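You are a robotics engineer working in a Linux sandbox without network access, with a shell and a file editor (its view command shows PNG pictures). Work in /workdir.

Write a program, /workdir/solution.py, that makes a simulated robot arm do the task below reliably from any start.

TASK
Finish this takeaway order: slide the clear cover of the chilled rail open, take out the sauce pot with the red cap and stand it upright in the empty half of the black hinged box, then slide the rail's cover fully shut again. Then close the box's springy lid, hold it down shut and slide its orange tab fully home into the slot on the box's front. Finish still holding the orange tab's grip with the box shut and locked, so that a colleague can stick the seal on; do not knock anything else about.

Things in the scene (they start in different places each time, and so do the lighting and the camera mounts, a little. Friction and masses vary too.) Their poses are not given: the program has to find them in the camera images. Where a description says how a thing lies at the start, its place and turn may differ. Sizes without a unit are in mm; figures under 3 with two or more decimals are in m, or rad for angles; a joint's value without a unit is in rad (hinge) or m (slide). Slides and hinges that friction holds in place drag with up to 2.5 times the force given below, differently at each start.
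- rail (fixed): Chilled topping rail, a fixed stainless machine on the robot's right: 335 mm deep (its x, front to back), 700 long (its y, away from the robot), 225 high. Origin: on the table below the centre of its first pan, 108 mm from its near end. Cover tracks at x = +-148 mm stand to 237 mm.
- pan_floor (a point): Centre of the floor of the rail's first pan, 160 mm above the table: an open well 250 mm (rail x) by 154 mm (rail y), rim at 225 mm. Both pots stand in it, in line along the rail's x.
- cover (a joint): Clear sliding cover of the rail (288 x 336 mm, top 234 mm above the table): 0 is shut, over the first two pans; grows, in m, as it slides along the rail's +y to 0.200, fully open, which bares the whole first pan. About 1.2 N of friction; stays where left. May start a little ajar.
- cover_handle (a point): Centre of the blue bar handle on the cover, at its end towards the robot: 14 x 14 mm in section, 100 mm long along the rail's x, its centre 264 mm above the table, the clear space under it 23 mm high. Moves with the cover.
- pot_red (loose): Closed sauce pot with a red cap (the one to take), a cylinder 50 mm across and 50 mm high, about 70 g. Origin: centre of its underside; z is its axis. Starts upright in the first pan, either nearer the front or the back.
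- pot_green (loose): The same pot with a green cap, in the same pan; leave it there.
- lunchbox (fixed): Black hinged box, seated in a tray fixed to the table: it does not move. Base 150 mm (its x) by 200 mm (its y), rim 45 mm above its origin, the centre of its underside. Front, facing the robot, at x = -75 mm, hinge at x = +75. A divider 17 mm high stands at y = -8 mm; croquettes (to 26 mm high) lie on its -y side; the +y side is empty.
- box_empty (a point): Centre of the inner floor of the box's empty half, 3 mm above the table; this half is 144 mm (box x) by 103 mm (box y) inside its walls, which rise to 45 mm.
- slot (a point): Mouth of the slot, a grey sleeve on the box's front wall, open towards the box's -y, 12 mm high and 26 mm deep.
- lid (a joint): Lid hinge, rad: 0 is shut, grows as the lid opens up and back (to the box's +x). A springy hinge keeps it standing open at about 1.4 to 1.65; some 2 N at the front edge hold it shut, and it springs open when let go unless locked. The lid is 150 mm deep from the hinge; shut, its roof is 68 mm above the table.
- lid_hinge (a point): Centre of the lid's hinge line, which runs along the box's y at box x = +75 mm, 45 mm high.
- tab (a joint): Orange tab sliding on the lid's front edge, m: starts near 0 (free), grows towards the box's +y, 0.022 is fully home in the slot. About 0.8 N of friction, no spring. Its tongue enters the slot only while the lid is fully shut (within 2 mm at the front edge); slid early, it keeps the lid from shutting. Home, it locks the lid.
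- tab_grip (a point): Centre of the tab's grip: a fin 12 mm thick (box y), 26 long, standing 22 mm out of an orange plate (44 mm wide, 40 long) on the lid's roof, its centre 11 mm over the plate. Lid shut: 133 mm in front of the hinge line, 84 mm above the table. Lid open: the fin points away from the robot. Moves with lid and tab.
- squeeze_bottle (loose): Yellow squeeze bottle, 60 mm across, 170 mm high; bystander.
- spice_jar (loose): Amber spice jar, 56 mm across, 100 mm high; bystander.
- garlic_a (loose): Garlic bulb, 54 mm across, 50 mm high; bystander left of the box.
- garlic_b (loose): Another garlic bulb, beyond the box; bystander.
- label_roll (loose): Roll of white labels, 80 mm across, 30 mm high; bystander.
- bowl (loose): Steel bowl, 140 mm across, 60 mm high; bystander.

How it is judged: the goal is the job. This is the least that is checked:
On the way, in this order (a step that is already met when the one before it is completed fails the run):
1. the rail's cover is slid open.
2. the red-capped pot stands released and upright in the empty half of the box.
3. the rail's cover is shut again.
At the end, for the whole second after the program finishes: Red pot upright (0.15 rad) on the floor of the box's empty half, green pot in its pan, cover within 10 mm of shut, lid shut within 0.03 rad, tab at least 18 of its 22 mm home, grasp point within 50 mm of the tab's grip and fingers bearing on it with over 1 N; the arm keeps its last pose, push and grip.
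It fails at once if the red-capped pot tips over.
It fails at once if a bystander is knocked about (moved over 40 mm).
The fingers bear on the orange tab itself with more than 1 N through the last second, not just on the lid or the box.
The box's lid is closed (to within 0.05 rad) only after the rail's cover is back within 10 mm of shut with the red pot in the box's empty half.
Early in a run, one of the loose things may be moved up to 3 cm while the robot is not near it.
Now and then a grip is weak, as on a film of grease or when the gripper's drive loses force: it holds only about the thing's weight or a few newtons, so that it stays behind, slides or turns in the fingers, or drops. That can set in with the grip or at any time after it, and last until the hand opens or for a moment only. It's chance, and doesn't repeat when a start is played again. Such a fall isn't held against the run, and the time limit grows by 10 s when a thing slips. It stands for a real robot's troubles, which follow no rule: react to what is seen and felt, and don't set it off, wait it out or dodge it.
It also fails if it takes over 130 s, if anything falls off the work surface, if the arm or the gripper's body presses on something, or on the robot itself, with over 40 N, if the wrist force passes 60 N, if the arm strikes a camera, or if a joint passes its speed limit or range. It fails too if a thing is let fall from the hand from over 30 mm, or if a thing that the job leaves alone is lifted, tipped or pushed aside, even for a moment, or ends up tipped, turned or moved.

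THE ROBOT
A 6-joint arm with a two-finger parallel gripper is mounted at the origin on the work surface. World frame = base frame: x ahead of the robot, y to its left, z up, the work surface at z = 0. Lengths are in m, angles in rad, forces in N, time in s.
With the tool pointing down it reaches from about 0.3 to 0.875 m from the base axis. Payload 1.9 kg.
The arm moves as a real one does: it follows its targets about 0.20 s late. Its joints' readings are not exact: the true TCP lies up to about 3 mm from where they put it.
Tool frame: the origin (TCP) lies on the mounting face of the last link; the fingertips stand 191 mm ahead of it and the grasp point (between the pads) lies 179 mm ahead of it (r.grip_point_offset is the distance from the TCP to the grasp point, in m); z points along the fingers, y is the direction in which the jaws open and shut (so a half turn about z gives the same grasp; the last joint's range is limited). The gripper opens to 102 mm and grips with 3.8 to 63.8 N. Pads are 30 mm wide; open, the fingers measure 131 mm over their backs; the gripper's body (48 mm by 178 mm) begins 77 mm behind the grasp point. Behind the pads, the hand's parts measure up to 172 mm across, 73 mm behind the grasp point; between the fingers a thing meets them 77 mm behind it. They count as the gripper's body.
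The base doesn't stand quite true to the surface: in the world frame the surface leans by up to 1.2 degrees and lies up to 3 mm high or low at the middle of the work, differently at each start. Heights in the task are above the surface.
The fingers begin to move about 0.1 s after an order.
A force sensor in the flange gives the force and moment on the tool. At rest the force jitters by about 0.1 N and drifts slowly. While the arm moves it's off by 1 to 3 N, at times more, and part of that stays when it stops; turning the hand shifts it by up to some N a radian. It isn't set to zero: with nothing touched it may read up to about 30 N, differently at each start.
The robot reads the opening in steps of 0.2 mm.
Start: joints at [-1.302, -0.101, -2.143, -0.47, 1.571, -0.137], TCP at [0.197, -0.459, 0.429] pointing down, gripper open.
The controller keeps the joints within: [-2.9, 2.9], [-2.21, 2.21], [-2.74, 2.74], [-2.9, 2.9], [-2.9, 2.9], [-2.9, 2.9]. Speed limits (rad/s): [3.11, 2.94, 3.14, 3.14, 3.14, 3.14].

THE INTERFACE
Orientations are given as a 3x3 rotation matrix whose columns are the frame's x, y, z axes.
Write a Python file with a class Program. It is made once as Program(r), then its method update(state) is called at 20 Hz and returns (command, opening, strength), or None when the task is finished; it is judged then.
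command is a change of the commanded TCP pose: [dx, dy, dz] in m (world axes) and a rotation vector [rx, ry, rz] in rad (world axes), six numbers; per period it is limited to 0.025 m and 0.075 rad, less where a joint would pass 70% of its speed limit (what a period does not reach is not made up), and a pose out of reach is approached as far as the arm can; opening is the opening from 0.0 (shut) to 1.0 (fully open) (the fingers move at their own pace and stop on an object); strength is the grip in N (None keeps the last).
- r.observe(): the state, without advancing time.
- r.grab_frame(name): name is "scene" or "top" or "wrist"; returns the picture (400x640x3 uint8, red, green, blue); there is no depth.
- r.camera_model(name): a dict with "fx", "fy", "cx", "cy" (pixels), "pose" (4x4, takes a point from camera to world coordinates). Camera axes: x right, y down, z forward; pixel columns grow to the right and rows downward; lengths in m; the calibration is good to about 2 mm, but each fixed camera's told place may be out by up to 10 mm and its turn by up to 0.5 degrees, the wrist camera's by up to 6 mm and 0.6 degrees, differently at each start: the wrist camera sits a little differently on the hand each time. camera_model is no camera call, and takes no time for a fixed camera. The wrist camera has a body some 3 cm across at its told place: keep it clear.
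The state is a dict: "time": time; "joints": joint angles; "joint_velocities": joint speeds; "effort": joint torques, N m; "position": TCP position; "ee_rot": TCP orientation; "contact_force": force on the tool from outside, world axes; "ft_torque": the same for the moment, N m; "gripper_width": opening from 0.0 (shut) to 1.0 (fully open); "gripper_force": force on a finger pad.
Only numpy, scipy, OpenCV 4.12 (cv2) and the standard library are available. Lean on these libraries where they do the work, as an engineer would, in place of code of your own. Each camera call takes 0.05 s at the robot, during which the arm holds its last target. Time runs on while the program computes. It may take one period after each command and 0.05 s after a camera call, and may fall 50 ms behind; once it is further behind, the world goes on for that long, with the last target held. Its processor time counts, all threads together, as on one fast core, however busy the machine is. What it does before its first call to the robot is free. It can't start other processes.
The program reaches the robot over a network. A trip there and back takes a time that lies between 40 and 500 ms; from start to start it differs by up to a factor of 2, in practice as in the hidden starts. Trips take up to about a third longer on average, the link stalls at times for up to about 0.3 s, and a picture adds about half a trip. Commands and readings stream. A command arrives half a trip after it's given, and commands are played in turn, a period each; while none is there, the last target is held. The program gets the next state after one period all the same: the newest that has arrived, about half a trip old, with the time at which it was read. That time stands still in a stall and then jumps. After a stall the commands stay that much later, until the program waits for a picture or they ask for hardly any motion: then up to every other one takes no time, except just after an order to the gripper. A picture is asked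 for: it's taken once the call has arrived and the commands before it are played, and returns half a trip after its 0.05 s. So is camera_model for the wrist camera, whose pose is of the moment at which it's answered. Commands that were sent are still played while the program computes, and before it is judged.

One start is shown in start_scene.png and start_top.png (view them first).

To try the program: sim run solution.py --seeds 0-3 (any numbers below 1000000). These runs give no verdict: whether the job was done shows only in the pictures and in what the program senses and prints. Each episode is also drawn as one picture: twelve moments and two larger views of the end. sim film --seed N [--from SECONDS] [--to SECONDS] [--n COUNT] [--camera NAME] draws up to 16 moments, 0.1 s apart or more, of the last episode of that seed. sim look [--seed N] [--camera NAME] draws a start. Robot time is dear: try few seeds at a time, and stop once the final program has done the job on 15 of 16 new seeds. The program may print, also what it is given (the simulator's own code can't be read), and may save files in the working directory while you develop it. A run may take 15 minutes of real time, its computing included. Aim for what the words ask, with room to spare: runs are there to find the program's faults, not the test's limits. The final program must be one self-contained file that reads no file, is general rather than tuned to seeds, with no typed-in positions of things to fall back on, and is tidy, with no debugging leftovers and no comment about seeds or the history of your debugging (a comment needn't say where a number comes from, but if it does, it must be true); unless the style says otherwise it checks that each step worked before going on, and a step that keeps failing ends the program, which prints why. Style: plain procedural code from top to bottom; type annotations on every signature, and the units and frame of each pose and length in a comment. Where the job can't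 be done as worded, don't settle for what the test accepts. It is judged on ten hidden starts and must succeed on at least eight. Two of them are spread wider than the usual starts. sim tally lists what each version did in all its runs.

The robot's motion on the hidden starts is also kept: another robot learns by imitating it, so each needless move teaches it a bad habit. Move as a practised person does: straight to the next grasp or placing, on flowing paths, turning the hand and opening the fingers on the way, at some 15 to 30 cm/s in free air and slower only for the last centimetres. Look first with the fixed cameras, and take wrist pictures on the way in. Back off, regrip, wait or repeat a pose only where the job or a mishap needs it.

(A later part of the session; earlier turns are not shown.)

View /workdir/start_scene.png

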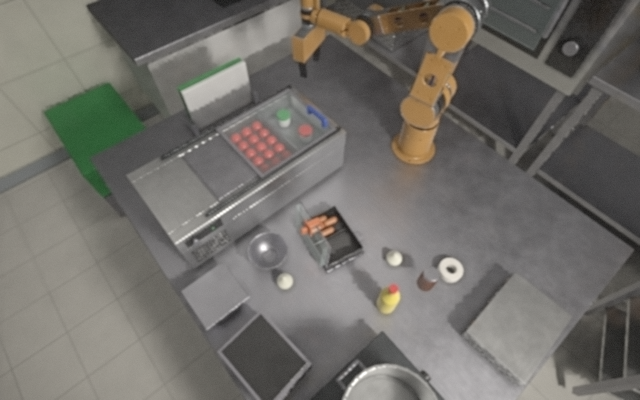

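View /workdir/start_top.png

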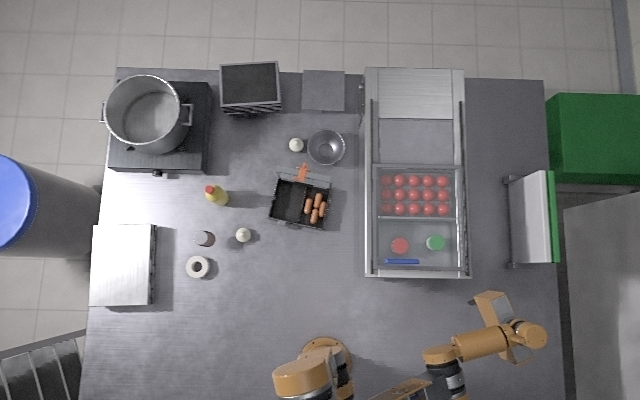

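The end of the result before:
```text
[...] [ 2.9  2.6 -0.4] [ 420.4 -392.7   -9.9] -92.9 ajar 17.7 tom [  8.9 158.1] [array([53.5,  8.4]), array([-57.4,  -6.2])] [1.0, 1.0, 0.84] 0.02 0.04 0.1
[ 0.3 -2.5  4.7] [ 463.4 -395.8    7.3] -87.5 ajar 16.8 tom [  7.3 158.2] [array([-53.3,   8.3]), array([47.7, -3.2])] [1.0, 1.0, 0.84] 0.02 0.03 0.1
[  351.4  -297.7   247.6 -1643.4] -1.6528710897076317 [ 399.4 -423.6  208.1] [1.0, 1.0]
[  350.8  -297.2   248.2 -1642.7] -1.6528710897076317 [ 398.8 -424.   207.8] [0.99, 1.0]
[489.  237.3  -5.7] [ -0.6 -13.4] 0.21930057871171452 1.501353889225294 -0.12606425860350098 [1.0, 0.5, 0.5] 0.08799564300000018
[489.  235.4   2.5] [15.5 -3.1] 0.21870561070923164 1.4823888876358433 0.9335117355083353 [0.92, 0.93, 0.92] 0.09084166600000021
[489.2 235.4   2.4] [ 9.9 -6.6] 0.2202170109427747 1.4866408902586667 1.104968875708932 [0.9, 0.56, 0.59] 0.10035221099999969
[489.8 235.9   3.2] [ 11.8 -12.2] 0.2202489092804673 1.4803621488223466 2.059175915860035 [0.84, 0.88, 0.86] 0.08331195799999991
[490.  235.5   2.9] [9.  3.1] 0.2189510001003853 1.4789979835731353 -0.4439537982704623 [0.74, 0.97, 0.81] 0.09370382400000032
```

```bash
cd /workdir; cp solution.py core.py; cat > exp_tail.py <<'E'

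def creep(arm,d,limit,dist,tag):
    yield from settle(arm); yield from hold(arm,.2)
    f0=arm.state['contact_force'].copy();p0=grasp_point(arm);k=0
    while True:
        f=(arm.state['contact_force']-f0);m=(grasp_point(arm)-p0)@d
        if k%4==0: print(tag,'%.2f mm F %.1f |F| %.1f gap %.1f gf %.1f'%(m*1e3,-f@d,np.linalg.norm(f),gap(arm)*1e3,arm.state['gripper_force']))
        k+=1
        if np.linalg.norm(f)>limit or m>dist: break
        lead=(arm.pose[:3]-grasp_point(arm))@d
        yield command(arm,shifted(arm.pose,d*np.clip(.001-lead,0,.00012)))
    for k in range(4):
        yield from hold(arm,.25);f=(arm.state['contact_force']-f0);print(tag,'end %.2f mm F %.1f'%((grasp_point(arm)-p0)@d*1e3,-f@d),f.round(1))

def job(arm):
    top=look_fixed(arm);im=arm.r.grab_frame('wrist');c=arm.r.camera_model('wrist')
    arm.camera=calibrate_wrist(View(im,{**c,'pose':np.linalg.inv(measured_tcp(arm))@c['pose']}))
    rail,ajar=find_rail(top);box=find_box(top);yaw=heading(rail)
    h=apply(rail,HANDLE_SHUT+(0,ajar,0));h[2]=.264
    arm.opening=.045
    yield from move(arm,[(shifted(arm.pose,(0,0,.05)),FAST),(hand(h+(0,0,.075),yaw),FAST)])
    v=yield from look(arm)
    x,sh=fit_handle(v,np.r_[h,yaw],np.array([.012,.012,1e-5,.02]),45);print('handle',x,sh,yaw,ajar)
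    h=x[:3];yaw=x[3];rail=frame(apply(frame(h,yaw),-HANDLE_SHUT-(0,ajar,0)),yaw);ax=rail[:3,1]
    red=pot_in_pan(v,0,rail);print(red)
    yield from move(arm,[(hand(h+(0,0,.02),yaw),FAST),(hand(h-(0,0,.003),yaw),SLOW)],.4)
    print('grip',(yield from grip(arm,6)))
    yield from move(arm,[(shifted(arm.pose,ax*(.192-ajar)),.2)])
    yield from creep(arm,ax,14,.016,'open')
    yield from move(arm,[(hand(h-(0,0,.003)+ax*(.194-ajar),yaw),.2)])
    held=arm.pose;yield from release(arm,.045)
    back=np.array([-np.cos(yaw)*np.sin(POT_LEAN),-np.sin(yaw)*np.sin(POT_LEAN),np.cos(POT_LEAN)])
    g=red-(0,0,POT_HEIGHT-POT_GRASP)
    yield from move(arm,[(shifted(held,(0,0,.045)),FAST),(hand(g+.13*back,yaw,POT_LEAN),FAST)])
    arm.opening=.074
    v=yield from look(arm);red=fit_red_cap(v,pot_in_pan(v,0,rail),.005);print('red',red);g=red-(0,0,POT_HEIGHT-POT_GRASP)
    yield from move(arm,[(hand(g+.03*back,yaw,POT_LEAN),FAST),(hand(g,yaw,POT_LEAN),SLOW)],.4)
    print('grip',(yield from grip(arm,10)))
    yield from move(arm,[(shifted(arm.pose,(0,0,.11)),FAST),(hand(apply(box,(-.06,.01,.28)),heading(box),POT_LEAN),FAST)])
    v=yield from look(arm);box,ang,tab=fit_box(v,box,1.52,False);print('box',box[:3,3],heading(box),ang,tab)
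    g=hand(apply(box,POT_PLACE+(0,0,POT_GRASP)),heading(box),POT_LEAN)
    yield from move(arm,[(shifted(g,(0,0,.08)),FAST),(shifted(g,(0,0,.02)),FAST),(shifted(g,(0,0,.006)),SLOW)])
    yield from creep(arm,np.array([0,0,-1.]),25,.012,'place')
    yield from release(arm,.064)
    yield from move(arm,[(shifted(g,(0,0,.23)),FAST),(shifted(held,(0,0,.05)),FAST),(held,SLOW)])
    print('grip',(yield from grip(arm,6)));look_fixed(arm)
    yield from move(arm,[(shifted(held,-ax*.186),.2)])
    yield from creep(arm,-ax,14,.016,'shut')
    yield from release(arm,.045);by=heading(box)
    yield from move(arm,[(shifted(arm.pose,(0,0,.045)),FAST),(hand(apply(box,(.02,0,.275)),by),FAST)])
    v=yield from look(arm);box,ang,tab=fit_box(v,box,ang,True);print('box',box[:3,3],box[:2,2],heading(box),ang,tab);by=heading(box)
    def at(a,up=0.,out=.145,side=0.):
        return hand(apply(box,lid_to_box(np.array([out,tab+side,PLATE_TOP+up]),a)+(FINGER_HALF,0,TIP_AHEAD)),by)
    arm.opening=.023
    legs=[(at(ang,.01,.19),FAST),(at(ang,.008),.15)]+[(at(a,side=-.0015*(1-a/ang)),.18) for a in np.linspace(ang-.1,.15,14)]+[(at(0,.005,side=-.0015),SLOW)]
    yield from move(arm,legs,.4)
    yield from creep(arm,-box[:3,2],7,.012,'lid')
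    yield from move(arm,[(shifted(arm.pose,(0,0,.0007)),SLOW)],.15)
    yield from look(arm)
    print('grip',(yield from grip(arm,6)))
    yield from creep(arm,box[:3,1],14,.03,'tab')
    yield from look(arm)

class Program:
    def __init__(self,r):
        st=r.observe();a=Arm(r,st,None,None);a.tcp=measured_tcp(a);a.pose=hand(grasp_point(a),heading(a.tcp));self.arm=a;self.steps=job(a)
    def update(self,state):
        self.arm.state=state
        return next(self.steps,None)
E
cat > dev_tail.py <<'E'

import pickle as _pk, time as _tm, sys as _sys
_Base=Program
class _R:
    def __init__(s,r): s._r=r;s.grip_point_offset=r.grip_point_offset;s.pics=[]
    def observe(s): return s._r.observe()
    def camera_model(s,n): return s._r.camera_model(n)
    def grab_frame(s,n):
        im=s._r.grab_frame(n);s.pics.append((n,im,s._r.observe(),s.arm.camera if n=='wrist' else s._r.camera_model(n)));return im
class Program(_Base):
    def __init__(s,r):
        s._r=_R(r);super().__init__(s._r);s._r.arm=s.arm;s.log=[];s.f='d/r%d.pkl'%int(_tm.time()*1000);print(s.f)
    def update(s,st):
        try: c=super().update(st)
        except Exception:
            _pk.dump((s.log,s._r.pics),open(s.f,'wb'));raise
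        g=s.steps;nm=[]
        while g is not None and g.gi_frame is not None: nm.append('%s:%d'%(g.gi_code.co_name,g.gi_frame.f_lineno));g=g.gi_yieldfrom
        s.log.append((st,s.arm.pose.copy(),s.arm.opening,nm))
        if c is None or (len(s.log)>20 and np.linalg.norm(st['contact_force']-s.log[-20][0]['contact_force'])>25): _pk.dump((s.log,s._r.pics),open(s.f,'wb'))
        return c
E
cat core.py exp_tail.py dev_tail.py > ex2.py; sim run ex2.py --seeds 0-0
```

```text
seed 0: stopped at 130.01 s: out of time (130.01 s, 0.31 s of it while the program computed)
  peaks (forces smoothed over 0.04 s; joint_speed as a share of its limit): {'wrist_N': 17.3, 'joint_speed': 0.41}
  printed:
    d/r1799218128117.pkl
    handle [ 0.35069648 -0.30573261  0.2639995  -1.65047876] 0.5526315789473685 -1.6529970874850715 0.00983440456331696
    [ 0.39793144 -0.42430897  0.2099995 ]
    grip 0.014045508042369554
    open 0.00 mm F 0.0 |F| 0.0 gap 14.0 gf 6.0
    open -0.00 mm F -0.0 |F| 0.3 gap 14.0 gf 6.0
    open -0.00 mm F -0.3 |F| 0.4 gap 14.0 gf 6.0
    open 0.24 mm F 0.1 |F| 0.3 gap 14.0 gf 6.0
    open 0.77 mm F 0.1 |F| 0.4 gap 14.0 gf 6.0
    open 1.15 mm F 3.6 |F| 4.7 gap 14.0 gf 6.0
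    open 1.17 mm F 6.5 |F| 7.3 gap 14.0 gf 6.0
    open 1.19 mm F 9.2 |F| 9.8 gap 14.0 gf 6.0
    open 1.45 mm F 9.1 |F| 9.9 gap 14.7 gf 6.0
    open 1.73 mm F 9.4 |F| 10.2 gap 15.1 gf 6.0
    open 1.88 mm F 9.0 |F| 9.7 gap 15.6 gf 6.0
    open 2.21 mm F 9.0 |F| 9.7 gap 16.2 gf 6.0
    open 2.36 mm F 9.2 |F| 9.9 gap 16.4 gf 6.0
    open 2.60 mm F 9.0 |F| 9.8 gap 16.9 gf 6.0
    open 2.84 mm F 9.3 |F| 10.0 gap 17.5 gf 6.0
    open 3.04 mm F 9.4 |F| 9.9 gap 17.7 gf 6.0
    open 3.30 mm F 9.4 |F| 10.1 gap 18.4 gf 6.0
    open 3.51 mm F 9.1 |F| 9.7 gap 18.8 gf 6.0
    open 3.73 mm F 8.9 |F| 9.6 gap 19.2 gf 6.0
    open 3.96 mm F 8.7 |F| 9.4 gap 19.7 gf 6.0
    open 4.12 mm F 9.2 |F| 9.7 gap 19.9 gf 6.0
    open 4.41 mm F 8.9 |F| 9.6 gap 20.5 gf 6.0
    open 4.63 mm F 8.8 |F| 9.5 gap 21.0 gf 6.0
    open 4.80 mm F 8.9 |F| 9.6 gap 21.4 gf 6.0
    open 5.08 mm F 8.9 |F| 9.7 gap 21.8 gf 6.0
    open 5.25 mm F 9.1 |F| 9.7 gap 22.3 gf 6.0
    open 5.48 mm F 9.3 |F| 10.0 gap 22.7 gf 6.0
    open 5.76 mm F 9.2 |F| 9.9 gap 23.3 gf 6.0
    open 5.94 mm F 9.4 |F| 10.0 gap 23.6 gf 6.0
    open 6.13 mm F 9.3 |F| 9.9 gap 24.0 gf 6.0
    open 6.39 mm F 9.1 |F| 9.8 gap 24.4 gf 6.0
    open 6.62 mm F 9.3 |F| 10.0 gap 25.1 gf 6.0
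    open 6.82 mm F 9.1 |F| 9.8 gap 25.3 gf 6.0
    open 7.11 mm F 9.2 |F| 9.7 gap 25.9 gf 6.0
    open 7.27 mm F 9.1 |F| 9.7 gap 26.4 gf 6.0
    open 7.56 mm F 9.3 |F| 10.0 gap 26.8 gf 6.0
    open 7.76 mm F 9.3 |F| 9.9 gap 27.2 gf 6.0
    open 7.99 mm F 8.7 |F| 9.3 gap 27.7 gf 6.0
    open 8.25 mm F 9.1 |F| 9.7 gap 28.3 gf 6.0
    open 8.42 mm F 9.2 |F| 9.8 gap 28.5 gf 6.0
    open 8.68 mm F 9.2 |F| 9.8 gap 29.2 gf 6.0
    open 8.89 mm F 9.2 |F| 9.8 gap 29.6 gf 6.0
    open 9.11 mm F 9.2 |F| 9.9 gap 30.0 gf 6.0
    open 9.31 mm F 9.0 |F| 9.7 gap 30.5 gf 6.0
    open 9.55 mm F 9.1 |F| 9.8 gap 30.9 gf 6.0
    open 9.77 mm F 8.9 |F| 9.6 gap 31.3 gf 6.0
    open 9.97 mm F 9.1 |F| 9.5 gap 31.8 gf 6.0
    open 10.19 mm F 9.6 |F| 10.0 gap 32.2 gf 6.0
    open 10.41 mm F 9.4 |F| 10.0 gap 32.6 gf 6.0
    open 10.65 mm F 9.1 |F| 9.8 gap 33.1 gf 6.0
    open 10.85 mm F 9.0 |F| 9.6 gap 33.5 gf 6.0
    open 11.08 mm F 8.9 |F| 9.6 gap 33.9 gf 6.0
    open 11.30 mm F 9.2 |F| 9.8 gap 34.4 gf 6.0
    open 11.51 mm F 8.8 |F| 9.4 gap 34.8 gf 6.0
    open 11.75 mm F 9.0 |F| 9.6 gap 35.2 gf 6.0
    open 11.91 mm F 9.1 |F| 9.7 gap 35.7 gf 6.0
    open 12.16 mm F 8.8 |F| 9.5 gap 36.1 gf 6.0
    open 12.38 mm F 8.7 |F| 9.6 gap 36.5 gf 6.0
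    open 12.56 mm F 8.8 |F| 9.5 gap 37.0 gf 6.0
    open 12.79 mm F 9.1 |F| 9.9 gap 37.4 gf 6.0
    open 13.02 mm F 8.9 |F| 9.6 gap 37.8 gf 6.0
    open 13.23 mm F 8.7 |F| 9.5 gap 38.2 gf 6.0
    open 13.37 mm F 8.5 |F| 9.2 gap 38.5 gf 6.0
    open 13.65 mm F 8.8 |F| 9.5 gap 39.1 gf 6.0
    open 13.85 mm F 9.0 |F| 9.8 gap 39.5 gf 6.0
    open 13.98 mm F 9.0 |F| 9.8 gap 39.8 gf 6.0
    open 14.28 mm F 9.1 |F| 9.9 gap 40.4 gf 6.0
    open 14.43 mm F 8.8 |F| 9.5 gap 40.6 gf 6.0
    open 14.69 mm F 9.0 |F| 9.8 gap 41.1 gf 6.0
    open 14.90 mm F 9.3 |F| 10.0 gap 41.5 gf 6.0
    open 14.90 mm F 9.3 |F| 10.0 gap 41.5 gf 6.0
    open 15.25 mm F 8.9 |F| 9.6 gap 42.4 gf 6.0
    open 15.40 mm F 8.9 |F| 9.7 gap 42.6 gf 6.0
    open 15.65 mm F 8.9 |F| 9.7 gap 43.0 gf 6.0
    open 15.84 mm F 8.8 |F| 9.6 gap 43.4 gf 6.0
    open 16.04 mm F 8.9 |F| 9.6 gap 43.9 gf 6.0
    open end 16.34 mm F 8.9 [-8.8  1.8  3.6]
    open end 16.49 mm F 9.2 [-9.1  1.6  3.6]
    open end 16.52 mm F 9.1 [-9.   1.4  3.4]
    open end 16.53 mm F 9.0 [-9.   1.2  3.4]
    red [ 0.39847361 -0.42509826  0.20765586]
    grip 0.04969948999607689
    box [0.49012191 0.23763126 0.00369237] 0.22621741681131963 1.4858532751081617 0.0016544166188356354
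    place 0.00 mm F 0.0 |F| 0.0 gap 49.7 gf 10.0
    place -0.00 mm F 0.2 |F| 0.3 gap 49.7 gf 10.0
    place 0.02 mm F 0.1 |F| 0.1 gap 49.7 gf 10.0
    place 0.29 mm F 0.2 |F| 0.5 gap 49.7 gf 10.0
    place 0.34 mm F 0.2 |F| 0.4 gap 49.7 gf 10.0
    place 0.44 mm F 0.2 |F| 0.6 gap 49.7 gf 10.0
    place 0.68 mm F 0.1 |F| 0.4 gap 49.7 gf 10.0
    place 0.69 mm F 0.2 |F| 0.4 gap 49.7 gf 10.0
    place 0.89 mm F -0.0 |F| 0.6 gap 49.7 gf 10.0
    place 1.04 mm F 0.3 |F| 0.6 gap 49.7 gf 10.0
    place 1.08 mm F 0.1 |F| 0.5 gap 49.7 gf 10.0
    place 1.30 mm F -0.1 |F| 0.6 gap 49.7 gf 10.0
    place 1.38 mm F 0.0 |F| 0.6 gap 49.7 gf 10.0
    place 1.48 mm F 0.2 |F| 0.7 gap 49.7 gf 10.0
    place 1.67 mm F 0.1 |F| 0.5 gap 49.7 gf 10.0
    place 1.73 mm F 0.3 |F| 0.6 gap 49.7 gf 10.0
    place 1.91 mm F -0.1 |F| 0.7 gap 49.7 gf 10.0
    place 2.06 mm F 0.2 |F| 0.8 gap 49.7 gf 10.0
    place 2.09 mm F -0.0 |F| 0.7 gap 49.7 gf 10.0
    place 2.32 mm F 0.0 |F| 0.8 gap 49.7 gf 10.0
    place 2.42 mm F 0.3 |F| 1.1 gap 49.7 gf 10.0
    place 2.50 mm F 0.4 |F| 0.9 gap 49.7 gf 10.0
    place 2.74 mm F -0.1 |F| 0.9 gap 49.7 gf 10.0
    place 2.76 mm F 0.1 |F| 0.8 gap 49.7 gf 10.0
    place 2.90 mm F -0.2 |F| 0.8 gap 49.7 gf 10.0
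    place 3.11 mm F -0.0 |F| 0.9 gap 49.7 gf 10.0
    place 3.11 mm F -0.1 |F| 0.9 gap 49.7 gf 10.0
    place 3.37 mm F -0.3 |F| 0.9 gap 49.7 gf 10.0
    place 3.44 mm F -0.3 |F| 0.5 gap 49.7 gf 10.0
    place 3.52 mm F 0.0 |F| 0.5 gap 49.7 gf 10.0
    place 3.76 mm F -0.2 |F| 0.8 gap 49.7 gf 10.0
    place 3.78 mm F -0.1 |F| 0.8 gap 49.7 gf 10.0
    place 3.92 mm F -0.1 |F| 0.7 gap 49.7 gf 10.0
    place 4.12 mm F -0.0 |F| 0.8 gap 49.7 gf 10.0
    place 4.15 mm F 0.1 |F| 0.6 gap 49.7 gf 10.0
    place 4.36 mm F 0.6 |F| 0.9 gap 49.7 gf 10.0
    place 4.37 mm F 0.6 |F| 0.7 gap 49.7 gf 10.0
    place 4.42 mm F 2.1 |F| 2.1 gap 49.7 gf 10.0
    place 4.45 mm F 2.7 |F| 2.8 gap 49.7 gf 10.0
    place 4.47 mm F 4.0 |F| 4.2 gap 49.7 gf 10.0
    place 4.48 mm F 4.9 |F| 5.2 gap 49.7 gf 10.0
    place 4.50 mm F 5.9 |F| 6.2 gap 49.7 gf 10.0
    place 4.50 mm F 5.9 |F| 6.2 gap 49.7 gf 10.0
    place 4.50 mm F 6.1 |F| 6.5 gap 49.7 gf 10.0
    place 4.51 mm F 5.7 |F| 6.0 gap 49.7 gf 10.0
    place 4.51 mm F 5.8 |F| 6.1 gap 49.7 gf 10.0
    place 4.51 mm F 5.9 |F| 6.2 gap 49.7 gf 10.0
    place 4.51 mm F 5.7 |F| 5.9 gap 49.7 gf 10.0
    place 4.51 mm F 5.7 |F| 6.0 gap 49.7 gf 10.0
    place 4.51 mm F 5.9 |F| 6.2 gap 49.7 gf 10.0
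    place 4.51 mm F 5.7 |F| 6.0 gap 49.7 gf 10.0
    place 4.51 mm F 5.7 |F| 6.0 gap 49.7 gf 10.0
    place 4.51 mm F 5.9 |F| 6.1 gap 49.7 gf 10.0
    place 4.51 mm F 5.8 |F| 6.1 gap 49.7 gf 10.0
    place 4.51 mm F 6.0 |F| 6.4 gap 49.7 gf 10.0
    place 4.51 mm F 5.7 |F| 6.0 gap 49.7 gf 10.0
    place 4.51 mm F 5.8 |F| 6.1 gap 49.7 gf 10.0
    place 4.51 mm F 5.9 |F| 6.1 gap 49.7 gf 10.0
    place 4.51 mm F 5.9 |F| 6.2 gap 49.7 gf 10.0
    place 4.51 mm F 6.0 |F| 6.2 gap 49.7 gf 10.0
    place 4.51 mm F 6.0 |F| 6.2 gap 49.7 gf 10.0
    place 4.51 mm F 5.9 |F| 6.1 gap 49.7 gf 10.0
    place 4.51 mm F 6.1 |F| 6.4 gap 49.7 gf 10.0
    place 4.51 mm F 6.1 |F| 6.3 gap 49.7 gf 10.0
    place 4.51 mm F 5.9 |F| 6.2 gap 49.7 gf 10.0
    place 4.51 mm F 6.0 |F| 6.4 gap 49.7 gf 10.0
    place 4.51 mm F 5.9 |F| 6.2 gap 49.7 gf 10.0
    place 4.51 mm F 5.7 |F| 5.9 gap 49.7 gf 10.0
    place 4.51 mm F 5.8 |F| 6.0 gap 49.7 gf 10.0
    place 4.51 mm F 5.7 |F| 6.0 gap 49.7 gf 10.0
    place 4.51 mm F 6.0 |F| 6.3 gap 49.7 gf 10.0
    place 4.51 mm F 5.8 |F| 6.1 gap 49.7 gf 10.0
    place 4.51 mm F 5.8 |F| 6.0 gap 49.7 gf 10.0
    place 4.51 mm F 5.8 |F| 6.0 gap 49.7 gf 10.0
    place 4.51 mm F 6.0 |F| 6.1 gap 49.7 gf 10.0
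    place 4.51 mm F 5.7 |F| 6.0 gap 49.7 gf 10.0
    place 4.51 mm F 6.0 |F| 6.2 gap 49.7 gf 10.0
    place 4.51 mm F 5.8 |F| 6.0 gap 49.7 gf 10.0
    place 4.51 mm F 6.0 |F| 6.2 gap 49.7 gf 10.0
    place 4.51 mm F 5.8 |F| 6.0 gap 49.7 gf 10.0
    place 4.51 mm F 5.7 |F| 5.9 gap 49.7 gf 10.0
    place 4.51 mm F 5.8 |F| 6.0 gap 49.7 gf 10.0
    place 4.51 mm F 5.8 |F| 6.1 gap 49.7 gf 10.0
    place 4.51 mm F 5.7 |F| 6.0 gap 49.7 gf 10.0
    place 4.51 mm F 5.8 |F| 6.1 gap 49.7 gf 10.0
    place 4.51 mm F 5.6 |F| 5.9 gap 49.7 gf 10.0
    place 4.51 mm F 5.8 |F| 6.1 gap 49.7 gf 10.0
    place 4.51 mm F 5.7 |F| 6.0 gap 49.7 gf 10.0
    place 4.51 mm F 5.5 |F| 5.7 gap 49.7 gf 10.0
    place 4.51 mm F 5.8 |F| 6.0 gap 49.7 gf 10.0
    place 4.51 mm F 5.9 |F| 6.1 gap 49.7 gf 10.0
    place 4.51 mm F 5.7 |F| 6.0 gap 49.7 gf 10.0
    place 4.51 mm F 5.7 |F| 6.0 gap 49.7 gf 10.0
    place 4.51 mm F 5.7 |F| 6.0 gap 49.7 gf 10.0
    place 4.51 mm F 5.9 |F| 6.1 gap 49.7 gf 10.0
    place 4.51 mm F 5.8 |F| 6.1 gap 49.7 gf 10.0
    place 4.51 mm F 5.8 |F| 6.1 gap 49.7 gf 10.0
    place 4.51 mm F 5.9 |F| 6.1 gap 49.7 gf 10.0
    place 4.51 mm F 5.8 |F| 6.0 gap 49.7 gf 10.0
    place 4.51 mm F 6.0 |F| 6.3 gap 49.7 gf 10.0
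    place 4.51 mm F 5.9 |F| 6.2 gap 49.7 gf 10.0
    place 4.51 mm F 5.8 |F| 6.1 gap 49.7 gf 10.0
    place 4.51 mm F 5.9 |F| 6.2 gap 49.7 gf 10.0
    place 4.51 mm F 5.8 |F| 6.1 gap 49.7 gf 10.0
    place 4.51 mm F 6.0 |F| 6.3 gap 49.7 gf 10.0
    place 4.51 mm F 5.6 |F| 5.9 gap 49.7 gf 10.0
    place 4.51 mm F 5.7 |F| 5.9 gap 49.7 gf 10.0
    place 4.51 mm F 6.0 |F| 6.2 gap 49.7 gf 10.0
    place 4.51 mm F 5.8 |F| 6.0 gap 49.7 gf 10.0
    place 4.51 mm F 6.0 |F| 6.3 gap 49.7 gf 10.0
    place 4.51 mm F 6.0 |F| 6.2 gap 49.7 gf 10.0
    place 4.51 mm F 5.9 |F| 6.2 gap 49.7 gf 10.0
    place 4.51 mm F 5.7 |F| 6.0 gap 49.7 gf 10.0
    place 4.51 mm F 6.0 |F| 6.3 gap 49.7 gf 10.0
    place 4.51 mm F 5.9 |F| 6.1 gap 49.7 gf 10.0
    place 4.51 mm F 5.8 |F| 6.1 gap 49.7 gf 10.0
    place 4.51 mm F 5.9 |F| 6.2 gap 49.7 gf 10.0
    place 4.51 mm F 5.8 |F| 6.0 gap 49.7 gf 10.0
    place 4.51 mm F 5.8 |F| 6.0 gap 49.7 gf 10.0
    place 4.51 mm F 5.9 |F| 6.1 gap 49.7 gf 10.0
    place 4.51 mm F 5.9 |F| 6.0 gap 49.7 gf 10.0
    place 4.51 mm F 5.7 |F| 5.9 gap 49.7 gf 10.0
    place 4.51 mm F 5.9 |F| 6.1 gap 49.7 gf 10.0
    place 4.51 mm F 6.0 |F| 6.2 gap 49.7 gf 10.0
    place 4.51 mm F 5.9 |F| 6.1 gap 49.7 gf 10.0
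    place 4.51 mm F 5.8 |F| 6.0 gap 49.7 gf 10.0
    place 4.51 mm F 5.7 |F| 5.8 gap 49.7 gf 10.0
    place 4.51 mm F 5.8 |F| 6.0 gap 49.7 gf 10.0
    place 4.51 mm F 5.9 |F| 6.1 gap 49.7 gf 10.0
    place 4.51 mm F 5.8 |F| 6.1 gap 49.7 gf 10.0
    place 4.51 mm F 5.9 |F| 6.1 gap 49.7 gf 10.0
    place 4.51 mm F 6.0 |F| 6.2 gap 49.7 gf 10.0
    place 4.51 mm F 5.8 |F| 6.1 gap 49.7 gf 10.0
    place 4.51 mm F 5.9 |F| 6.1 gap 49.7 gf 10.0
    place 4.51 mm F 5.8 |F| 6.0 gap 49.7 gf 10.0
    place 4.51 mm F 6.0 |F| 6.1 gap 49.7 gf 10.0
    place 4.51 mm F 5.8 |F| 6.1 gap 49.7 gf 10.0
    place 4.51 mm F 5.8 |F| 6.1 gap 49.7 gf 10.0
    place 4.51 mm F 6.1 |F| 6.4 gap 49.7 gf 10.0
    place 4.51 mm F 5.7 |F| 6.0 gap 49.7 gf 10.0
    place 4.51 mm F 6.0 |F| 6.2 gap 49.7 gf 10.0
    place 4.51 mm F 6.1 |F| 6.4 gap 49.7 gf 10.0
    place 4.51 mm F 6.1 |F| 6.3 gap 49.7 gf 10.0
    place 4.51 mm F 6.0 |F| 6.2 gap 49.7 gf 10.0
    place 4.51 mm F 5.9 |F| 6.2 gap 49.7 gf 10.0
    place 4.51 mm F 6.1 |F| 6.3 gap 49.7 gf 10.0
    place 4.51 mm F 6.0 |F| 6.2 gap 49.7 gf 10.0
    place 4.51 mm F 6.0 |F| 6.2 gap 49.7 gf 10.0
    place 4.51 mm F 6.0 |F| 6.2 gap 49.7 gf 10.0
    place 4.51 mm F 6.0 |F| 6.2 gap 49.7 gf 10.0
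    place 4.51 mm F 5.8 |F| 6.1 gap 49.7 gf 10.0
    place 4.51 mm F 6.1 |F| 6.3 gap 49.7 gf 10.0
    place 4.51 mm F 5.8 |F| 6.0 gap 49.7 gf 10.0
    place 4.51 mm F 6.0 |F| 6.3 gap 49.7 gf 10.0
    place 4.51 mm F 6.0 |F| 6.3 gap 49.7 gf 10.0
    place 4.51 mm F 6.0 |F| 6.3 gap 49.7 gf 10.0
    place 4.51 mm F 6.1 |F| 6.3 gap 49.7 gf 10.0
    place 4.51 mm F 6.1 |F| 6.3 gap 49.7 gf 10.0
    place 4.51 mm F 6.0 |F| 6.3 gap 49.7 gf 10.0
    place 4.51 mm F 5.9 |F| 6.1 gap 49.7 gf 10.0
    place 4.51 mm F 5.8 |F| 6.1 gap 49.7 gf 10.0
    place 4.51 mm F 6.1 |F| 6.4 gap 49.7 gf 10.0
    place 4.51 mm F 6.0 |F| 6.3 gap 49.7 gf 10.0
    place 4.51 mm F 6.0 |F| 6.2 gap 49.7 gf 10.0
    place 4.51 mm F 6.3 |F| 6.6 gap 49.7 gf 10.0
    place 4.51 mm F 6.0 |F| 6.4 gap 49.7 gf 10.0
    place 4.51 mm F 6.1 |F| 6.4 gap 49.7 gf 10.0
    place 4.51 mm F 5.9 |F| 6.1 gap 49.7 gf 10.0
    place 4.51 mm F 6.0 |F| 6.3 gap 49.7 gf 10.0
    place 4.51 mm F 6.1 |F| 6.3 gap 49.7 gf 10.0
    place 4.51 mm F 6.1 |F| 6.4 gap 49.7 gf 10.0
    place 4.51 mm F 6.1 |F| 6.4 gap 49.7 gf 10.0
    place 4.51 mm F 5.9 |F| 6.2 gap 49.7 gf 10.0
    place 4.51 mm F 6.1 |F| 6.4 gap 49.7 gf 10.0
    place 4.51 mm F 6.1 |F| 6.4 gap 49.7 gf 10.0
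    place 4.51 mm F 5.9 |F| 6.2 gap 49.7 gf 10.0
    place 4.51 mm F 6.0 |F| 6.2 gap 49.7 gf 10.0
    place 4.51 mm F 6.0 |F| 6.3 gap 49.7 gf 10.0
    place 4.51 mm F 5.9 |F| 6.1 gap 49.7 gf 10.0
    place 4.51 mm F 6.1 |F| 6.4 gap 49.7 gf 10.0
    place 4.51 mm F 6.0 |F| 6.3 gap 49.7 gf 10.0
    place 4.51 mm F 6.0 |F| 6.2 gap 49.7 gf 10.0
    place 4.51 mm F 6.2 |F| 6.4 gap 49.7 gf 10.0
    place 4.51 mm F 6.0 |F| 6.2 gap 49.7 gf 10.0
    place 4.51 mm F 6.2 |F| 6.4 gap 49.7 gf 10.0
    place 4.51 mm F 6.1 |F| 6.3 gap 49.7 gf 10.0
    place 4.51 mm F 6.0 |F| 6.3 gap 49.7 gf 10.0
    place 4.51 mm F 6.1 |F| 6.3 gap 49.7 gf 10.0
    place 4.51 mm F 6.2 |F| 6.5 gap 49.7 gf 10.0
    place 4.51 mm F 6.2 |F| 6.5 gap 49.7 gf 10.0
    place 4.51 mm F 6.2 |F| 6.5 gap 49.7 gf 10.0
    place 4.51 mm F 6.1 |F| 6.3 gap 49.7 gf 10.0
    place 4.51 mm F 5.9 |F| 6.2 gap 49.7 gf 10.0
    place 4.51 mm F 6.2 |F| 6.5 gap 49.7 gf 10.0
    place 4.51 mm F 6.2 |F| 6.4 gap 49.7 gf 10.0
    place 4.51 mm F 5.8 |F| 6.1 gap 49.7 gf 10.0
    place 4.51 mm F 6.0 |F| 6.3 gap 49.7 gf 10.0
    place 4.51 mm F 6.3 |F| 6.5 gap 49.7 gf 10.0
    place 4.51 mm F 6.0 |F| 6.3 gap 49.7 gf 10.0
    place 4.51 mm F 6.1 |F| 6.4 gap 49.7 gf 10.0
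    place 4.51 mm F 6.0 |F| 6.3 gap 49.7 gf 10.0
    place 4.51 mm F 6.2 |F| 6.5 gap 49.7 gf 10.0
    place 4.51 mm F 6.0 |F| 6.2 gap 49.7 gf 10.0
    place 4.51 mm F 6.1 |F| 6.3 gap 49.7 gf 10.0
    place 4.51 mm F 6.1 |F| 6.4 gap 49.7 gf 10.0
    place 4.51 mm F 6.0 |F| 6.3 gap 49.7 gf 10.0
    place 4.51 mm F 6.2 |F| 6.5 gap 49.7 gf 10.0
    place 4.51 mm F 5.9 |F| 6.1 gap 49.7 gf 10.0
    place 4.51 mm F 5.9 |F| 6.2 gap 49.7 gf 10.0
    place 4.51 mm F 6.1 |F| 6.3 gap 49.7 gf 10.0
    place 4.51 mm F 6.0 |F| 6.3 gap 49.7 gf 10.0
    place 4.51 mm F 6.1 |F| 6.3 gap 49.7 gf 10.0
    place 4.51 mm F 6.0 |F| 6.3 gap 49.7 gf 10.0
    place 4.51 mm F 6.1 |F| 6.4 gap 49.7 gf 10.0
    place 4.51 mm F 6.1 |F| 6.4 gap 49.7 gf 10.0
    place 4.51 mm F 6.0 |F| 6.2 gap 49.7 gf 10.0
    place 4.51 mm F 6.4 |F| 6.7 gap 49.7 gf 10.0
    place 4.51 mm F 6.2 |F| 6.4 gap 49.7 gf 10.0
    place 4.51 mm F 6.2 |F| 6.5 gap 49.7 gf 10.0
    place 4.51 mm F 5.9 |F| 6.2 gap 49.7 gf 10.0
    place 4.51 mm F 5.9 |F| 6.2 gap 49.7 gf 10.0
    place 4.51 mm F 5.9 |F| 6.2 gap 49.7 gf 10.0
    place 4.51 mm F 5.9 |F| 6.2 gap 49.7 gf 10.0
    place 4.51 mm F 5.9 |F| 6.2 gap 49.7 gf 10.0
    place 4.51 mm F 6.1 |F| 6.4 gap 49.7 gf 10.0
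    place 4.51 mm F 6.0 |F| 6.3 gap 49.7 gf 10.0
    place 4.51 mm F 6.1 |F| 6.4 gap 49.7 gf 10.0
    place 4.51 mm F 6.1 |F| 6.3 gap 49.7 gf 10.0
    place 4.51 mm F 6.1 |F| 6.5 gap 49.7 gf 10.0
    place 4.51 mm F 6.0 |F| 6.3 gap 49.7 gf 10.0
    place 4.51 mm F 6.0 |F| 6.3 gap 49.7 gf 10.0
    place 4.51 mm F 6.1 |F| 6.3 gap 49.7 gf 10.0
    place 4.51 mm F 6.1 |F| 6.4 gap 49.7 gf 10.0
    place 4.51 mm F 6.2 |F| 6.5 gap 49.7 gf 10.0
    place 4.51 mm F 6.0 |F| 6.3 gap 49.7 gf 10.0
    place 4.51 mm F 6.2 |F| 6.4 gap 49.7 gf 10.0
    place 4.51 mm F 6.2 |F| 6.5 gap 49.7 gf 10.0
    place 4.51 mm F 6.1 |F| 6.4 gap 49.7 gf 10.0
    place 4.51 mm F 6.2 |F| 6.4 gap 49.7 gf 10.0
    place 4.51 mm F 6.2 |F| 6.4 gap 49.7 gf 10.0
    place 4.51 mm F 6.1 |F| 6.4 gap 49.7 gf 10.0
    place 4.51 mm F 5.9 |F| 6.2 gap 49.7 gf 10.0
    place 4.51 mm F 6.2 |F| 6.5 gap 49.7 gf 10.0
    place 4.51 mm F 6.2 |F| 6.4 gap 49.7 gf 10.0
    place 4.51 mm F 6.3 |F| 6.5 gap 49.7 gf 10.0
    place 4.51 mm F 6.1 |F| 6.3 gap 49.7 gf 10.0
    place 4.51 mm F 6.2 |F| 6.5 gap 49.7 gf 10.0
    place 4.51 mm F 6.0 |F| 6.3 gap 49.7 gf 10.0
    place 4.51 mm F 6.0 |F| 6.3 gap 49.7 gf 10.0
    place 4.51 mm F 5.8 |F| 6.1 gap 49.7 gf 10.0
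    place 4.51 mm F 6.1 |F| 6.4 gap 49.7 gf 10.0
    place 4.51 mm F 5.9 |F| 6.2 gap 49.7 gf 10.0
    place 4.51 mm F 6.0 |F| 6.3 gap 49.7 gf 10.0
    place 4.51 mm F 6.2 |F| 6.4 gap 49.7 gf 10.0
    place 4.51 mm F 6.2 |F| 6.5 gap 49.7 gf 10.0
    place 4.51 mm F 6.0 |F| 6.3 gap 49.7 gf 10.0
    place 4.51 mm F 6.3 |F| 6.6 gap 49.7 gf 10.0
    place 4.51 mm F 5.9 |F| 6.2 gap 49.7 gf 10.0
    place 4.51 mm F 5.7 |F| 6.0 gap 49.7 gf 10.0
    place 4.51 mm F 6.0 |F| 6.3 gap 49.7 gf 10.0
    place 4.51 mm F 6.1 |F| 6.4 gap 49.7 gf 10.0
    place 4.51 mm F 5.8 |F| 6.1 gap 49.7 gf 10.0
    place 4.51 mm F 6.2 |F| 6.4 gap 49.7 gf 10.0
    place 4.51 mm F 6.1 |F| 6.3 gap 49.7 gf 10.0
    place 4.51 mm F 6.2 |F| 6.5 gap 49.7 gf 10.0
    place 4.51 mm F 6.2 |F| 6.5 gap 49.7 gf 10.0
    place 4.51 mm F 6.1 |F| 6.3 gap 49.7 gf 10.0
    place 4.51 mm F 6.1 |F| 6.3 gap 49.7 gf 10.0
    place 4.51 mm F 5.8 |F| 6.1 gap 49.7 gf 10.0
    place 4.51 mm F 5.7 |F| 6.0 gap 49.7 gf 10.0
    place 4.51 mm F 5.8 |F| 6.1 gap 49.7 gf 10.0
    place 4.51 mm F 5.9 |F| 6.2 gap 49.7 gf 10.0
    place 4.51 mm F 5.9 |F| 6.2 gap 49.7 gf 10.0
    place 4.51 mm F 5.9 |F| 6.2 gap 49.7 gf 10.0
    place 4.51 mm F 5.7 |F| 6.0 gap 49.7 gf 10.0
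    place 4.51 mm F 6.2 |F| 6.4 gap 49.7 gf 10.0
    place 4.51 mm F 6.0 |F| 6.3 gap 49.7 gf 10.0
    place 4.51 mm F 6.0 |F| 6.3 gap 49.7 gf 10.0
    place 4.51 mm F 5.8 |F| 6.1 gap 49.7 gf 10.0
    place 4.51 mm F 5.9 |F| 6.2 gap 49.7 gf 10.0
    place 4.51 mm F 5.9 |F| 6.2 gap 49.7 gf 10.0
    place 4.51 mm F 5.9 |F| 6.1 gap 49.7 gf 10.0
    place 4.51 mm F 5.9 |F| 6.2 gap 49.7 gf 10.0
    place 4.51 mm F 5.9 |F| 6.2 gap 49.7 gf 10.0
    place 4.51 mm F 5.5 |F| 5.8 gap 49.7 gf 10.0
    place 4.51 mm F 5.8 |F| 6.0 gap 49.7 gf 10.0
    place 4.51 mm F 5.9 |F| 6.2 gap 49.7 gf 10.0
    place 4.51 mm F 5.9 |F| 6.2 gap 49.7 gf 10.0
    place 4.51 mm F 5.8 |F| 6.1 gap 49.7 gf 10.0
    place 4.51 mm F 5.9 |F| 6.1 gap 49.7 gf 10.0
    place 4.51 mm F 5.7 |F| 6.0 gap 49.7 gf 10.0
    place 4.51 mm F 5.9 |F| 6.2 gap 49.7 gf 10.0
    place 4.51 mm F 5.9 |F| 6.2 gap 49.7 gf 10.0
    place 4.51 mm F 5.7 |F| 6.0 gap 49.7 gf 10.0
    place 4.51 mm F 6.0 |F| 6.3 gap 49.7 gf 10.0
    place 4.51 mm F 5.9 |F| 6.3 gap 49.7 gf 10.0
    place 4.51 mm F 5.9 |F| 6.2 gap 49.7 gf 10.0
    place 4.51 mm F 5.9 |F| 6.1 gap 49.7 gf 10.0
    place 4.51 mm F 6.0 |F| 6.2 gap 49.7 gf 10.0
    place 4.51 mm F 6.1 |F| 6.4 gap 49.7 gf 10.0
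    place 4.51 mm F 5.9 |F| 6.2 gap 49.7 gf 10.0
    place 4.51 mm F 5.8 |F| 6.1 gap 49.7 gf 10.0
    place 4.51 mm F 6.0 |F| 6.3 gap 49.7 gf 10.0
    place 4.51 mm F 6.0 |F| 6.2 gap 49.7 gf 10.0
    place 4.51 mm F 5.9 |F| 6.1 gap 49.7 gf 10.0
    place 4.51 mm F 6.0 |F| 6.3 gap 49.7 gf 10.0
    place 4.51 mm F 6.3 |F| 6.5 gap 49.7 gf 10.0
    place 4.51 mm F 5.7 |F| 6.0 gap 49.7 gf 10.0
    place 4.51 mm F 5.7 |F| 5.9 gap 49.7 gf 10.0
    place 4.51 mm F 6.1 |F| 6.4 gap 49.7 gf 10.0
    place 4.51 mm F 6.0 |F| 6.2 gap 49.7 gf 10.0
    place 4.51 mm F 6.1 |F| 6.4 gap 49.7 gf 10.0
    place 4.51 mm F 6.0 |F| 6.3 gap 49.7 gf 10.0
    place 4.51 mm F 6.0 |F| 6.2 gap 49.7 gf 10.0
    place 4.51 mm F 5.9 |F| 6.2 gap 49.7 gf 10.0
    place 4.51 mm F 6.1 |F| 6.3 gap 49.7 gf 10.0
    place 4.51 mm F 6.1 |F| 6.3 gap 49.7 gf 10.0
    place 4.51 mm F 5.8 |F| 6.1 gap 49.7 gf 10.0
    place 4.51 mm F 5.8 |F| 6.0 gap 49.7 gf 10.0
    place 4.51 mm F 6.0 |F| 6.3 gap 49.7 gf 10.0
    place 4.51 mm F 5.7 |F| 5.9 gap 49.7 gf 10.0
    place 4.51 mm F 6.1 |F| 6.3 gap 49.7 gf 10.0
    place 4.51 mm F 5.9 |F| 6.2 gap 49.7 gf 10.0
    place 4.51 mm F 5.8 |F| 6.0 gap 49.7 gf 10.0
    place 4.51 mm F 5.9 |F| 6.2 gap 49.7 gf 10.0
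    place 4.51 mm F 6.2 |F| 6.4 gap 49.7 gf 10.0
    place 4.51 mm F 6.1 |F| 6.2 gap 49.7 gf 10.0
    place 4.51 mm F 5.9 |F| 6.2 gap 49.7 gf 10.0
    place 4.51 mm F 5.7 |F| 6.0 gap 49.7 gf 10.0
    place 4.51 mm F 5.9 |F| 6.1 gap 49.7 gf 10.0
    place 4.51 mm F 5.9 |F| 6.2 gap 49.7 gf 10.0
    place 4.51 mm F 5.9 |F| 6.1 gap 49.7 gf 10.0
    place 4.51 mm F 5.7 |F| 6.0 gap 49.7 gf 10.0
    place 4.51 mm F 5.9 |F| 6.1 gap 49.7 gf 10.0
    place 4.51 mm F 5.8 |F| 6.0 gap 49.7 gf 10.0
    place 4.51 mm F 5.8 |F| 6.0 gap 49.7 gf 10.0
    place 4.51 mm F 6.1 |F| 6.3 gap 49.7 gf 10.0
    place 4.51 mm F 5.8 |F| 6.0 gap 49.7 gf 10.0
    place 4.51 mm F 5.9 |F| 6.2 gap 49.7 gf 10.0
    place 4.51 mm F 5.7 |F| 5.9 gap 49.7 gf 10.0
    place 4.51 mm F 5.9 |F| 6.2 gap 49.7 gf 10.0
    place 4.51 mm F 6.0 |F| 6.2 gap 49.7 gf 10.0
    place 4.51 mm F 5.9 |F| 6.2 gap 49.7 gf 10.0
    place 4.51 mm F 6.1 |F| 6.3 gap 49.7 gf 10.0
    place 4.51 mm F 5.8 |F| 6.0 gap 49.7 gf 10.0
    place 4.51 mm F 6.1 |F| 6.2 gap 49.7 gf 10.0
    place 4.51 mm F 6.0 |F| 6.2 gap 49.7 gf 10.0
    place 4.51 mm F 5.9 |F| 6.1 gap 49.7 gf 10.0
    place 4.51 mm F 5.9 |F| 6.2 gap 49.7 gf 10.0
    place 4.51 mm F 5.7 |F| 5.9 gap 49.7 gf 10.0
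    place 4.51 mm F 5.8 |F| 6.0 gap 49.7 gf 10.0
    place 4.51 mm F 5.8 |F| 6.0 gap 49.7 gf 10.0
    place 4.51 mm F 6.0 |F| 6.1 gap 49.7 gf 10.0
    place 4.51 mm F 5.9 |F| 6.2 gap 49.7 gf 10.0
    place 4.51 mm F 5.7 |F| 5.9 gap 49.7 gf 10.0
    place 4.51 mm F 5.8 |F| 6.1 gap 49.7 gf 10.0
    place 4.51 mm F 5.9 |F| 6.2 gap 49.7 gf 10.0
    place 4.51 mm F 5.9 |F| 6.1 gap 49.7 gf 10.0
    place 4.51 mm F 5.9 |F| 6.1 gap 49.7 gf 10.0
    place 4.51 mm F 5.9 |F| 6.1 gap 49.7 gf 10.0
    place 4.51 mm F 5.9 |F| 6.2 gap 49.7 gf 10.0
    place 4.51 mm F 5.9 |F| 6.1 gap 49.7 gf 10.0
    place 4.51 mm F 6.1 |F| 6.4 gap 49.7 gf 10.0
    place 4.51 mm F 6.0 |F| 6.2 gap 49.7 gf 10.0
    place 4.51 mm F 6.1 |F| 6.3 gap 49.7 gf 10.0
    place 4.51 mm F 6.0 |F| 6.4 gap 49.7 gf 10.0
    place 4.51 mm F 5.8 |F| 6.0 gap 49.7 gf 10.0
    place 4.51 mm F 6.1 |F| 6.4 gap 49.7 gf 10.0
    place 4.51 mm F 5.9 |F| 6.2 gap 49.7 gf 10.0
    place 4.51 mm F 5.8 |F| 6.1 gap 49.7 gf 10.0
    place 4.51 mm F 6.2 |F| 6.5 gap 49.7 gf 10.0
    place 4.51 mm F 5.8 |F| 6.1 gap 49.7 gf 10.0
    place 4.51 mm F 6.1 |F| 6.3 gap 49.7 gf 10.0
    place 4.51 mm F 6.0 |F| 6.3 gap 49.7 gf 10.0
    place 4.51 mm F 6.0 |F| 6.2 gap 49.7 gf 10.0
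    place 4.51 mm F 6.1 |F| 6.3 gap 49.7 gf 10.0
    place 4.51 mm F 5.9 |F| 6.2 gap 49.7 gf 10.0
    place 4.51 mm F 6.0 |F| 6.2 gap 49.7 gf 10.0
    place 4.51 mm F 5.9 |F| 6.1 gap 49.7 gf 10.0
    place 4.51 mm F 6.0 |F| 6.2 gap 49.7 gf 10.0
    place 4.51 mm F 5.8 |F| 6.0 gap 49.7 gf 10.0
    place 4.51 mm F 6.0 |F| 6.3 gap 49.7 gf 10.0
    place 4.51 mm F 6.0 |F| 6.3 gap 49.7 gf 10.0
    place 4.51 mm F 6.0 |F| 6.2 gap 49.7 gf 10.0
    place 4.51 mm F 5.8 |F| 6.1 gap 49.7 gf 10.0
    place 4.51 mm F 6.0 |F| 6.3 gap 49.7 gf 10.0
    place 4.51 mm F 6.0 |F| 6.2 gap 49.7 gf 10.0
    place 4.51 mm F 5.8 |F| 6.0 gap 49.7 gf 10.0
    place 4.51 mm F 5.7 |F| 6.0 gap 49.7 gf 10.0
    place 4.51 mm F 5.8 |F| 6.1 gap 49.7 gf 10.0
    place 4.51 mm F 6.1 |F| 6.4 gap 49.7 gf 10.0
    place 4.51 mm F 5.9 |F| 6.1 gap 49.7 gf 10.0
    place 4.51 mm F 5.8 |F| 6.0 gap 49.7 gf 10.0
    place 4.51 mm F 6.0 |F| 6.3 gap 49.7 gf 10.0
    place 4.51 mm F 5.8 |F| 6.1 gap 49.7 gf 10.0
    place 4.51 mm F 6.0 |F| 6.3 gap 49.7 gf 10.0
    place 4.51 mm F 5.8 |F| 6.0 gap 49.7 gf 10.0
    place 4.51 mm F 5.9 |F| 6.2 gap 49.7 gf 10.0
    place 4.51 mm F 6.0 |F| 6.2 gap 49.7 gf 10.0
    place 4.51 mm F 6.0 |F| 6.2 gap 49.7 gf 10.0
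    place 4.51 mm F 5.7 |F| 6.0 gap 49.7 gf 10.0
    place 4.51 mm F 5.8 |F| 6.0 gap 49.7 gf 10.0
    place 4.51 mm F 6.1 |F| 6.3 gap 49.7 gf 10.0
    place 4.51 mm F 6.1 |F| 6.3 gap 49.7 gf 10.0
    place 4.51 mm F 5.8 |F| 6.0 gap 49.7 gf 10.0
    place 4.51 mm F 5.7 |F| 5.9 gap 49.7 gf 10.0
    place 4.51 mm F 6.1 |F| 6.3 gap 49.7 gf 10.0
    place 4.51 mm F 6.0 |F| 6.1 gap 49.7 gf 10.0
    place 4.51 mm F 5.9 |F| 6.1 gap 49.7 gf 10.0
    place 4.51 mm F 6.0 |F| 6.2 gap 49.7 gf 10.0
    place 4.51 mm F 5.9 |F| 6.1 gap 49.7 gf 10.0
    place 4.51 mm F 5.9 |F| 6.1 gap 49.7 gf 10.0
    place 4.51 mm F 5.8 |F| 6.0 gap 49.7 gf 10.0
    place 4.51 mm F 5.8 |F| 6.0 gap 49.7 gf 10.0
    place 4.51 mm F 5.8 |F| 6.1 gap 49.7 gf 10.0
    place 4.51 mm F 6.0 |F| 6.2 gap 49.7 gf 10.0
    place 4.51 mm F 6.1 |F| 6.2 gap 49.7 gf 10.0
    place 4.51 mm F 6.1 |F| 6.3 gap 49.7 gf 10.0
    place 4.51 mm F 6.2 |F| 6.4 gap 49.7 gf 10.0
    place 4.51 mm F 5.8 |F| 6.0 gap 49.7 gf 10.0
    place 4.51 mm F 6.0 |F| 6.2 gap 49.7 gf 10.0
    place 4.51 mm F 6.0 |F| 6.2 gap 49.7 gf 10.0
    place 4.51 mm F 5.9 |F| 6.1 gap 49.7 gf 10.0
    place 4.51 mm F 6.1 |F| 6.3 gap 49.7 gf 10.0
    place 4.51 mm F 5.7 |F| 5.9 gap 49.7 gf 10.0
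    place 4.51 mm F 6.0 |F| 6.2 gap 49.7 gf 10.0
    place 4.51 mm F 5.9 |F| 6.1 gap 49.7 gf 10.0
    place 4.51 mm F 6.0 |F| 6.2 gap 49.7 gf 10.0
    place 4.51 mm F 5.9 |F| 6.0 gap 49.7 gf 10.0
    place 4.51 mm F 5.8 |F| 6.0 gap 49.7 gf 10.0
    place 4.51 mm F 5.9 |F| 6.1 gap 49.7 gf 10.0
    place 4.51 mm F 5.8 |F| 6.0 gap 49.7 gf 10.0
    place 4.51 mm F 5.8 |F| 6.0 gap 49.7 gf 10.0
    place 4.51 mm F 6.0 |F| 6.1 gap 49.7 gf 10.0
    place 4.51 mm F 5.8 |F| 5.9 gap 49.7 gf 10.0
    place 4.51 mm F 6.1 |F| 6.3 gap 49.7 gf 10.0
    place 4.51 mm F 5.8 |F| 5.9 gap 49.7 gf 10.0
    place 4.51 mm F 6.0 |F| 6.2 gap 49.7 gf 10.0
    place 4.51 mm F 6.1 |F| 6.2 gap 49.7 gf 10.0
    place 4.51 mm F 5.8 |F| 6.1 gap 49.7 gf 10.0
    place 4.51 mm F 5.8 |F| 6.0 gap 49.7 gf 10.0
    place 4.51 mm F 6.0 |F| 6.2 gap 49.7 gf 10.0
    place 4.51 mm F 5.9 |F| 6.1 gap 49.7 gf 10.0
    place 4.51 mm F 5.9 |F| 6.0 gap 49.7 gf 10.0
    place 4.51 mm F 6.2 |F| 6.3 gap 49.7 gf 10.0
    place 4.51 mm F 5.9 |F| 6.1 gap 49.7 gf 10.0
    place 4.51 mm F 5.7 |F| 5.9 gap 49.7 gf 10.0
    place 4.51 mm F 6.0 |F| 6.1 gap 49.7 gf 10.0
    place 4.51 mm F 5.9 |F| 6.0 gap 49.7 gf 10.0
    place 4.51 mm F 5.8 |F| 6.0 gap 49.7 gf 10.0
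    place 4.51 mm F 5.7 |F| 5.9 gap 49.7 gf 10.0
    place 4.51 mm F 6.0 |F| 6.1 gap 49.7 gf 10.0
    place 4.51 mm F 5.7 |F| 6.0 gap 49.7 gf 10.0
    place 4.51 mm F 5.9 |F| 6.1 gap 49.7 gf 10.0
    place 4.51 mm F 5.9 |F| 6.1 gap 49.7 gf 10.0
    place 4.51 mm F 5.8 |F| 6.0 gap 49.7 gf 10.0
    place 4.51 mm F 5.8 |F| 6.0 gap 49.7 gf 10.0
    place 4.51 mm F 5.8 |F| 6.0 gap 49.7 gf 10.0
    place 4.51 mm F 5.9 |F| 6.1 gap 49.7 gf 10.0
    place 4.51 mm F 5.8 |F| 6.0 gap 49.7 gf 10.0
    place 4.51 mm F 5.8 |F| 5.9 gap 49.7 gf 10.0
    place 4.51 mm F 5.9 |F| 6.0 gap 49.7 gf 10.0
    place 4.51 mm F 5.6 |F| 5.8 gap 49.7 gf 10.0
    place 4.51 mm F 5.7 |F| 5.9 gap 49.7 gf 10.0
    place 4.51 mm F 5.9 |F| 6.0 gap 49.7 gf 10.0
    place 4.51 mm F 5.8 |F| 6.0 gap 49.7 gf 10.0
seed 0 drawn, picture: /workdir/pics/film_16_0.png
1 run
```

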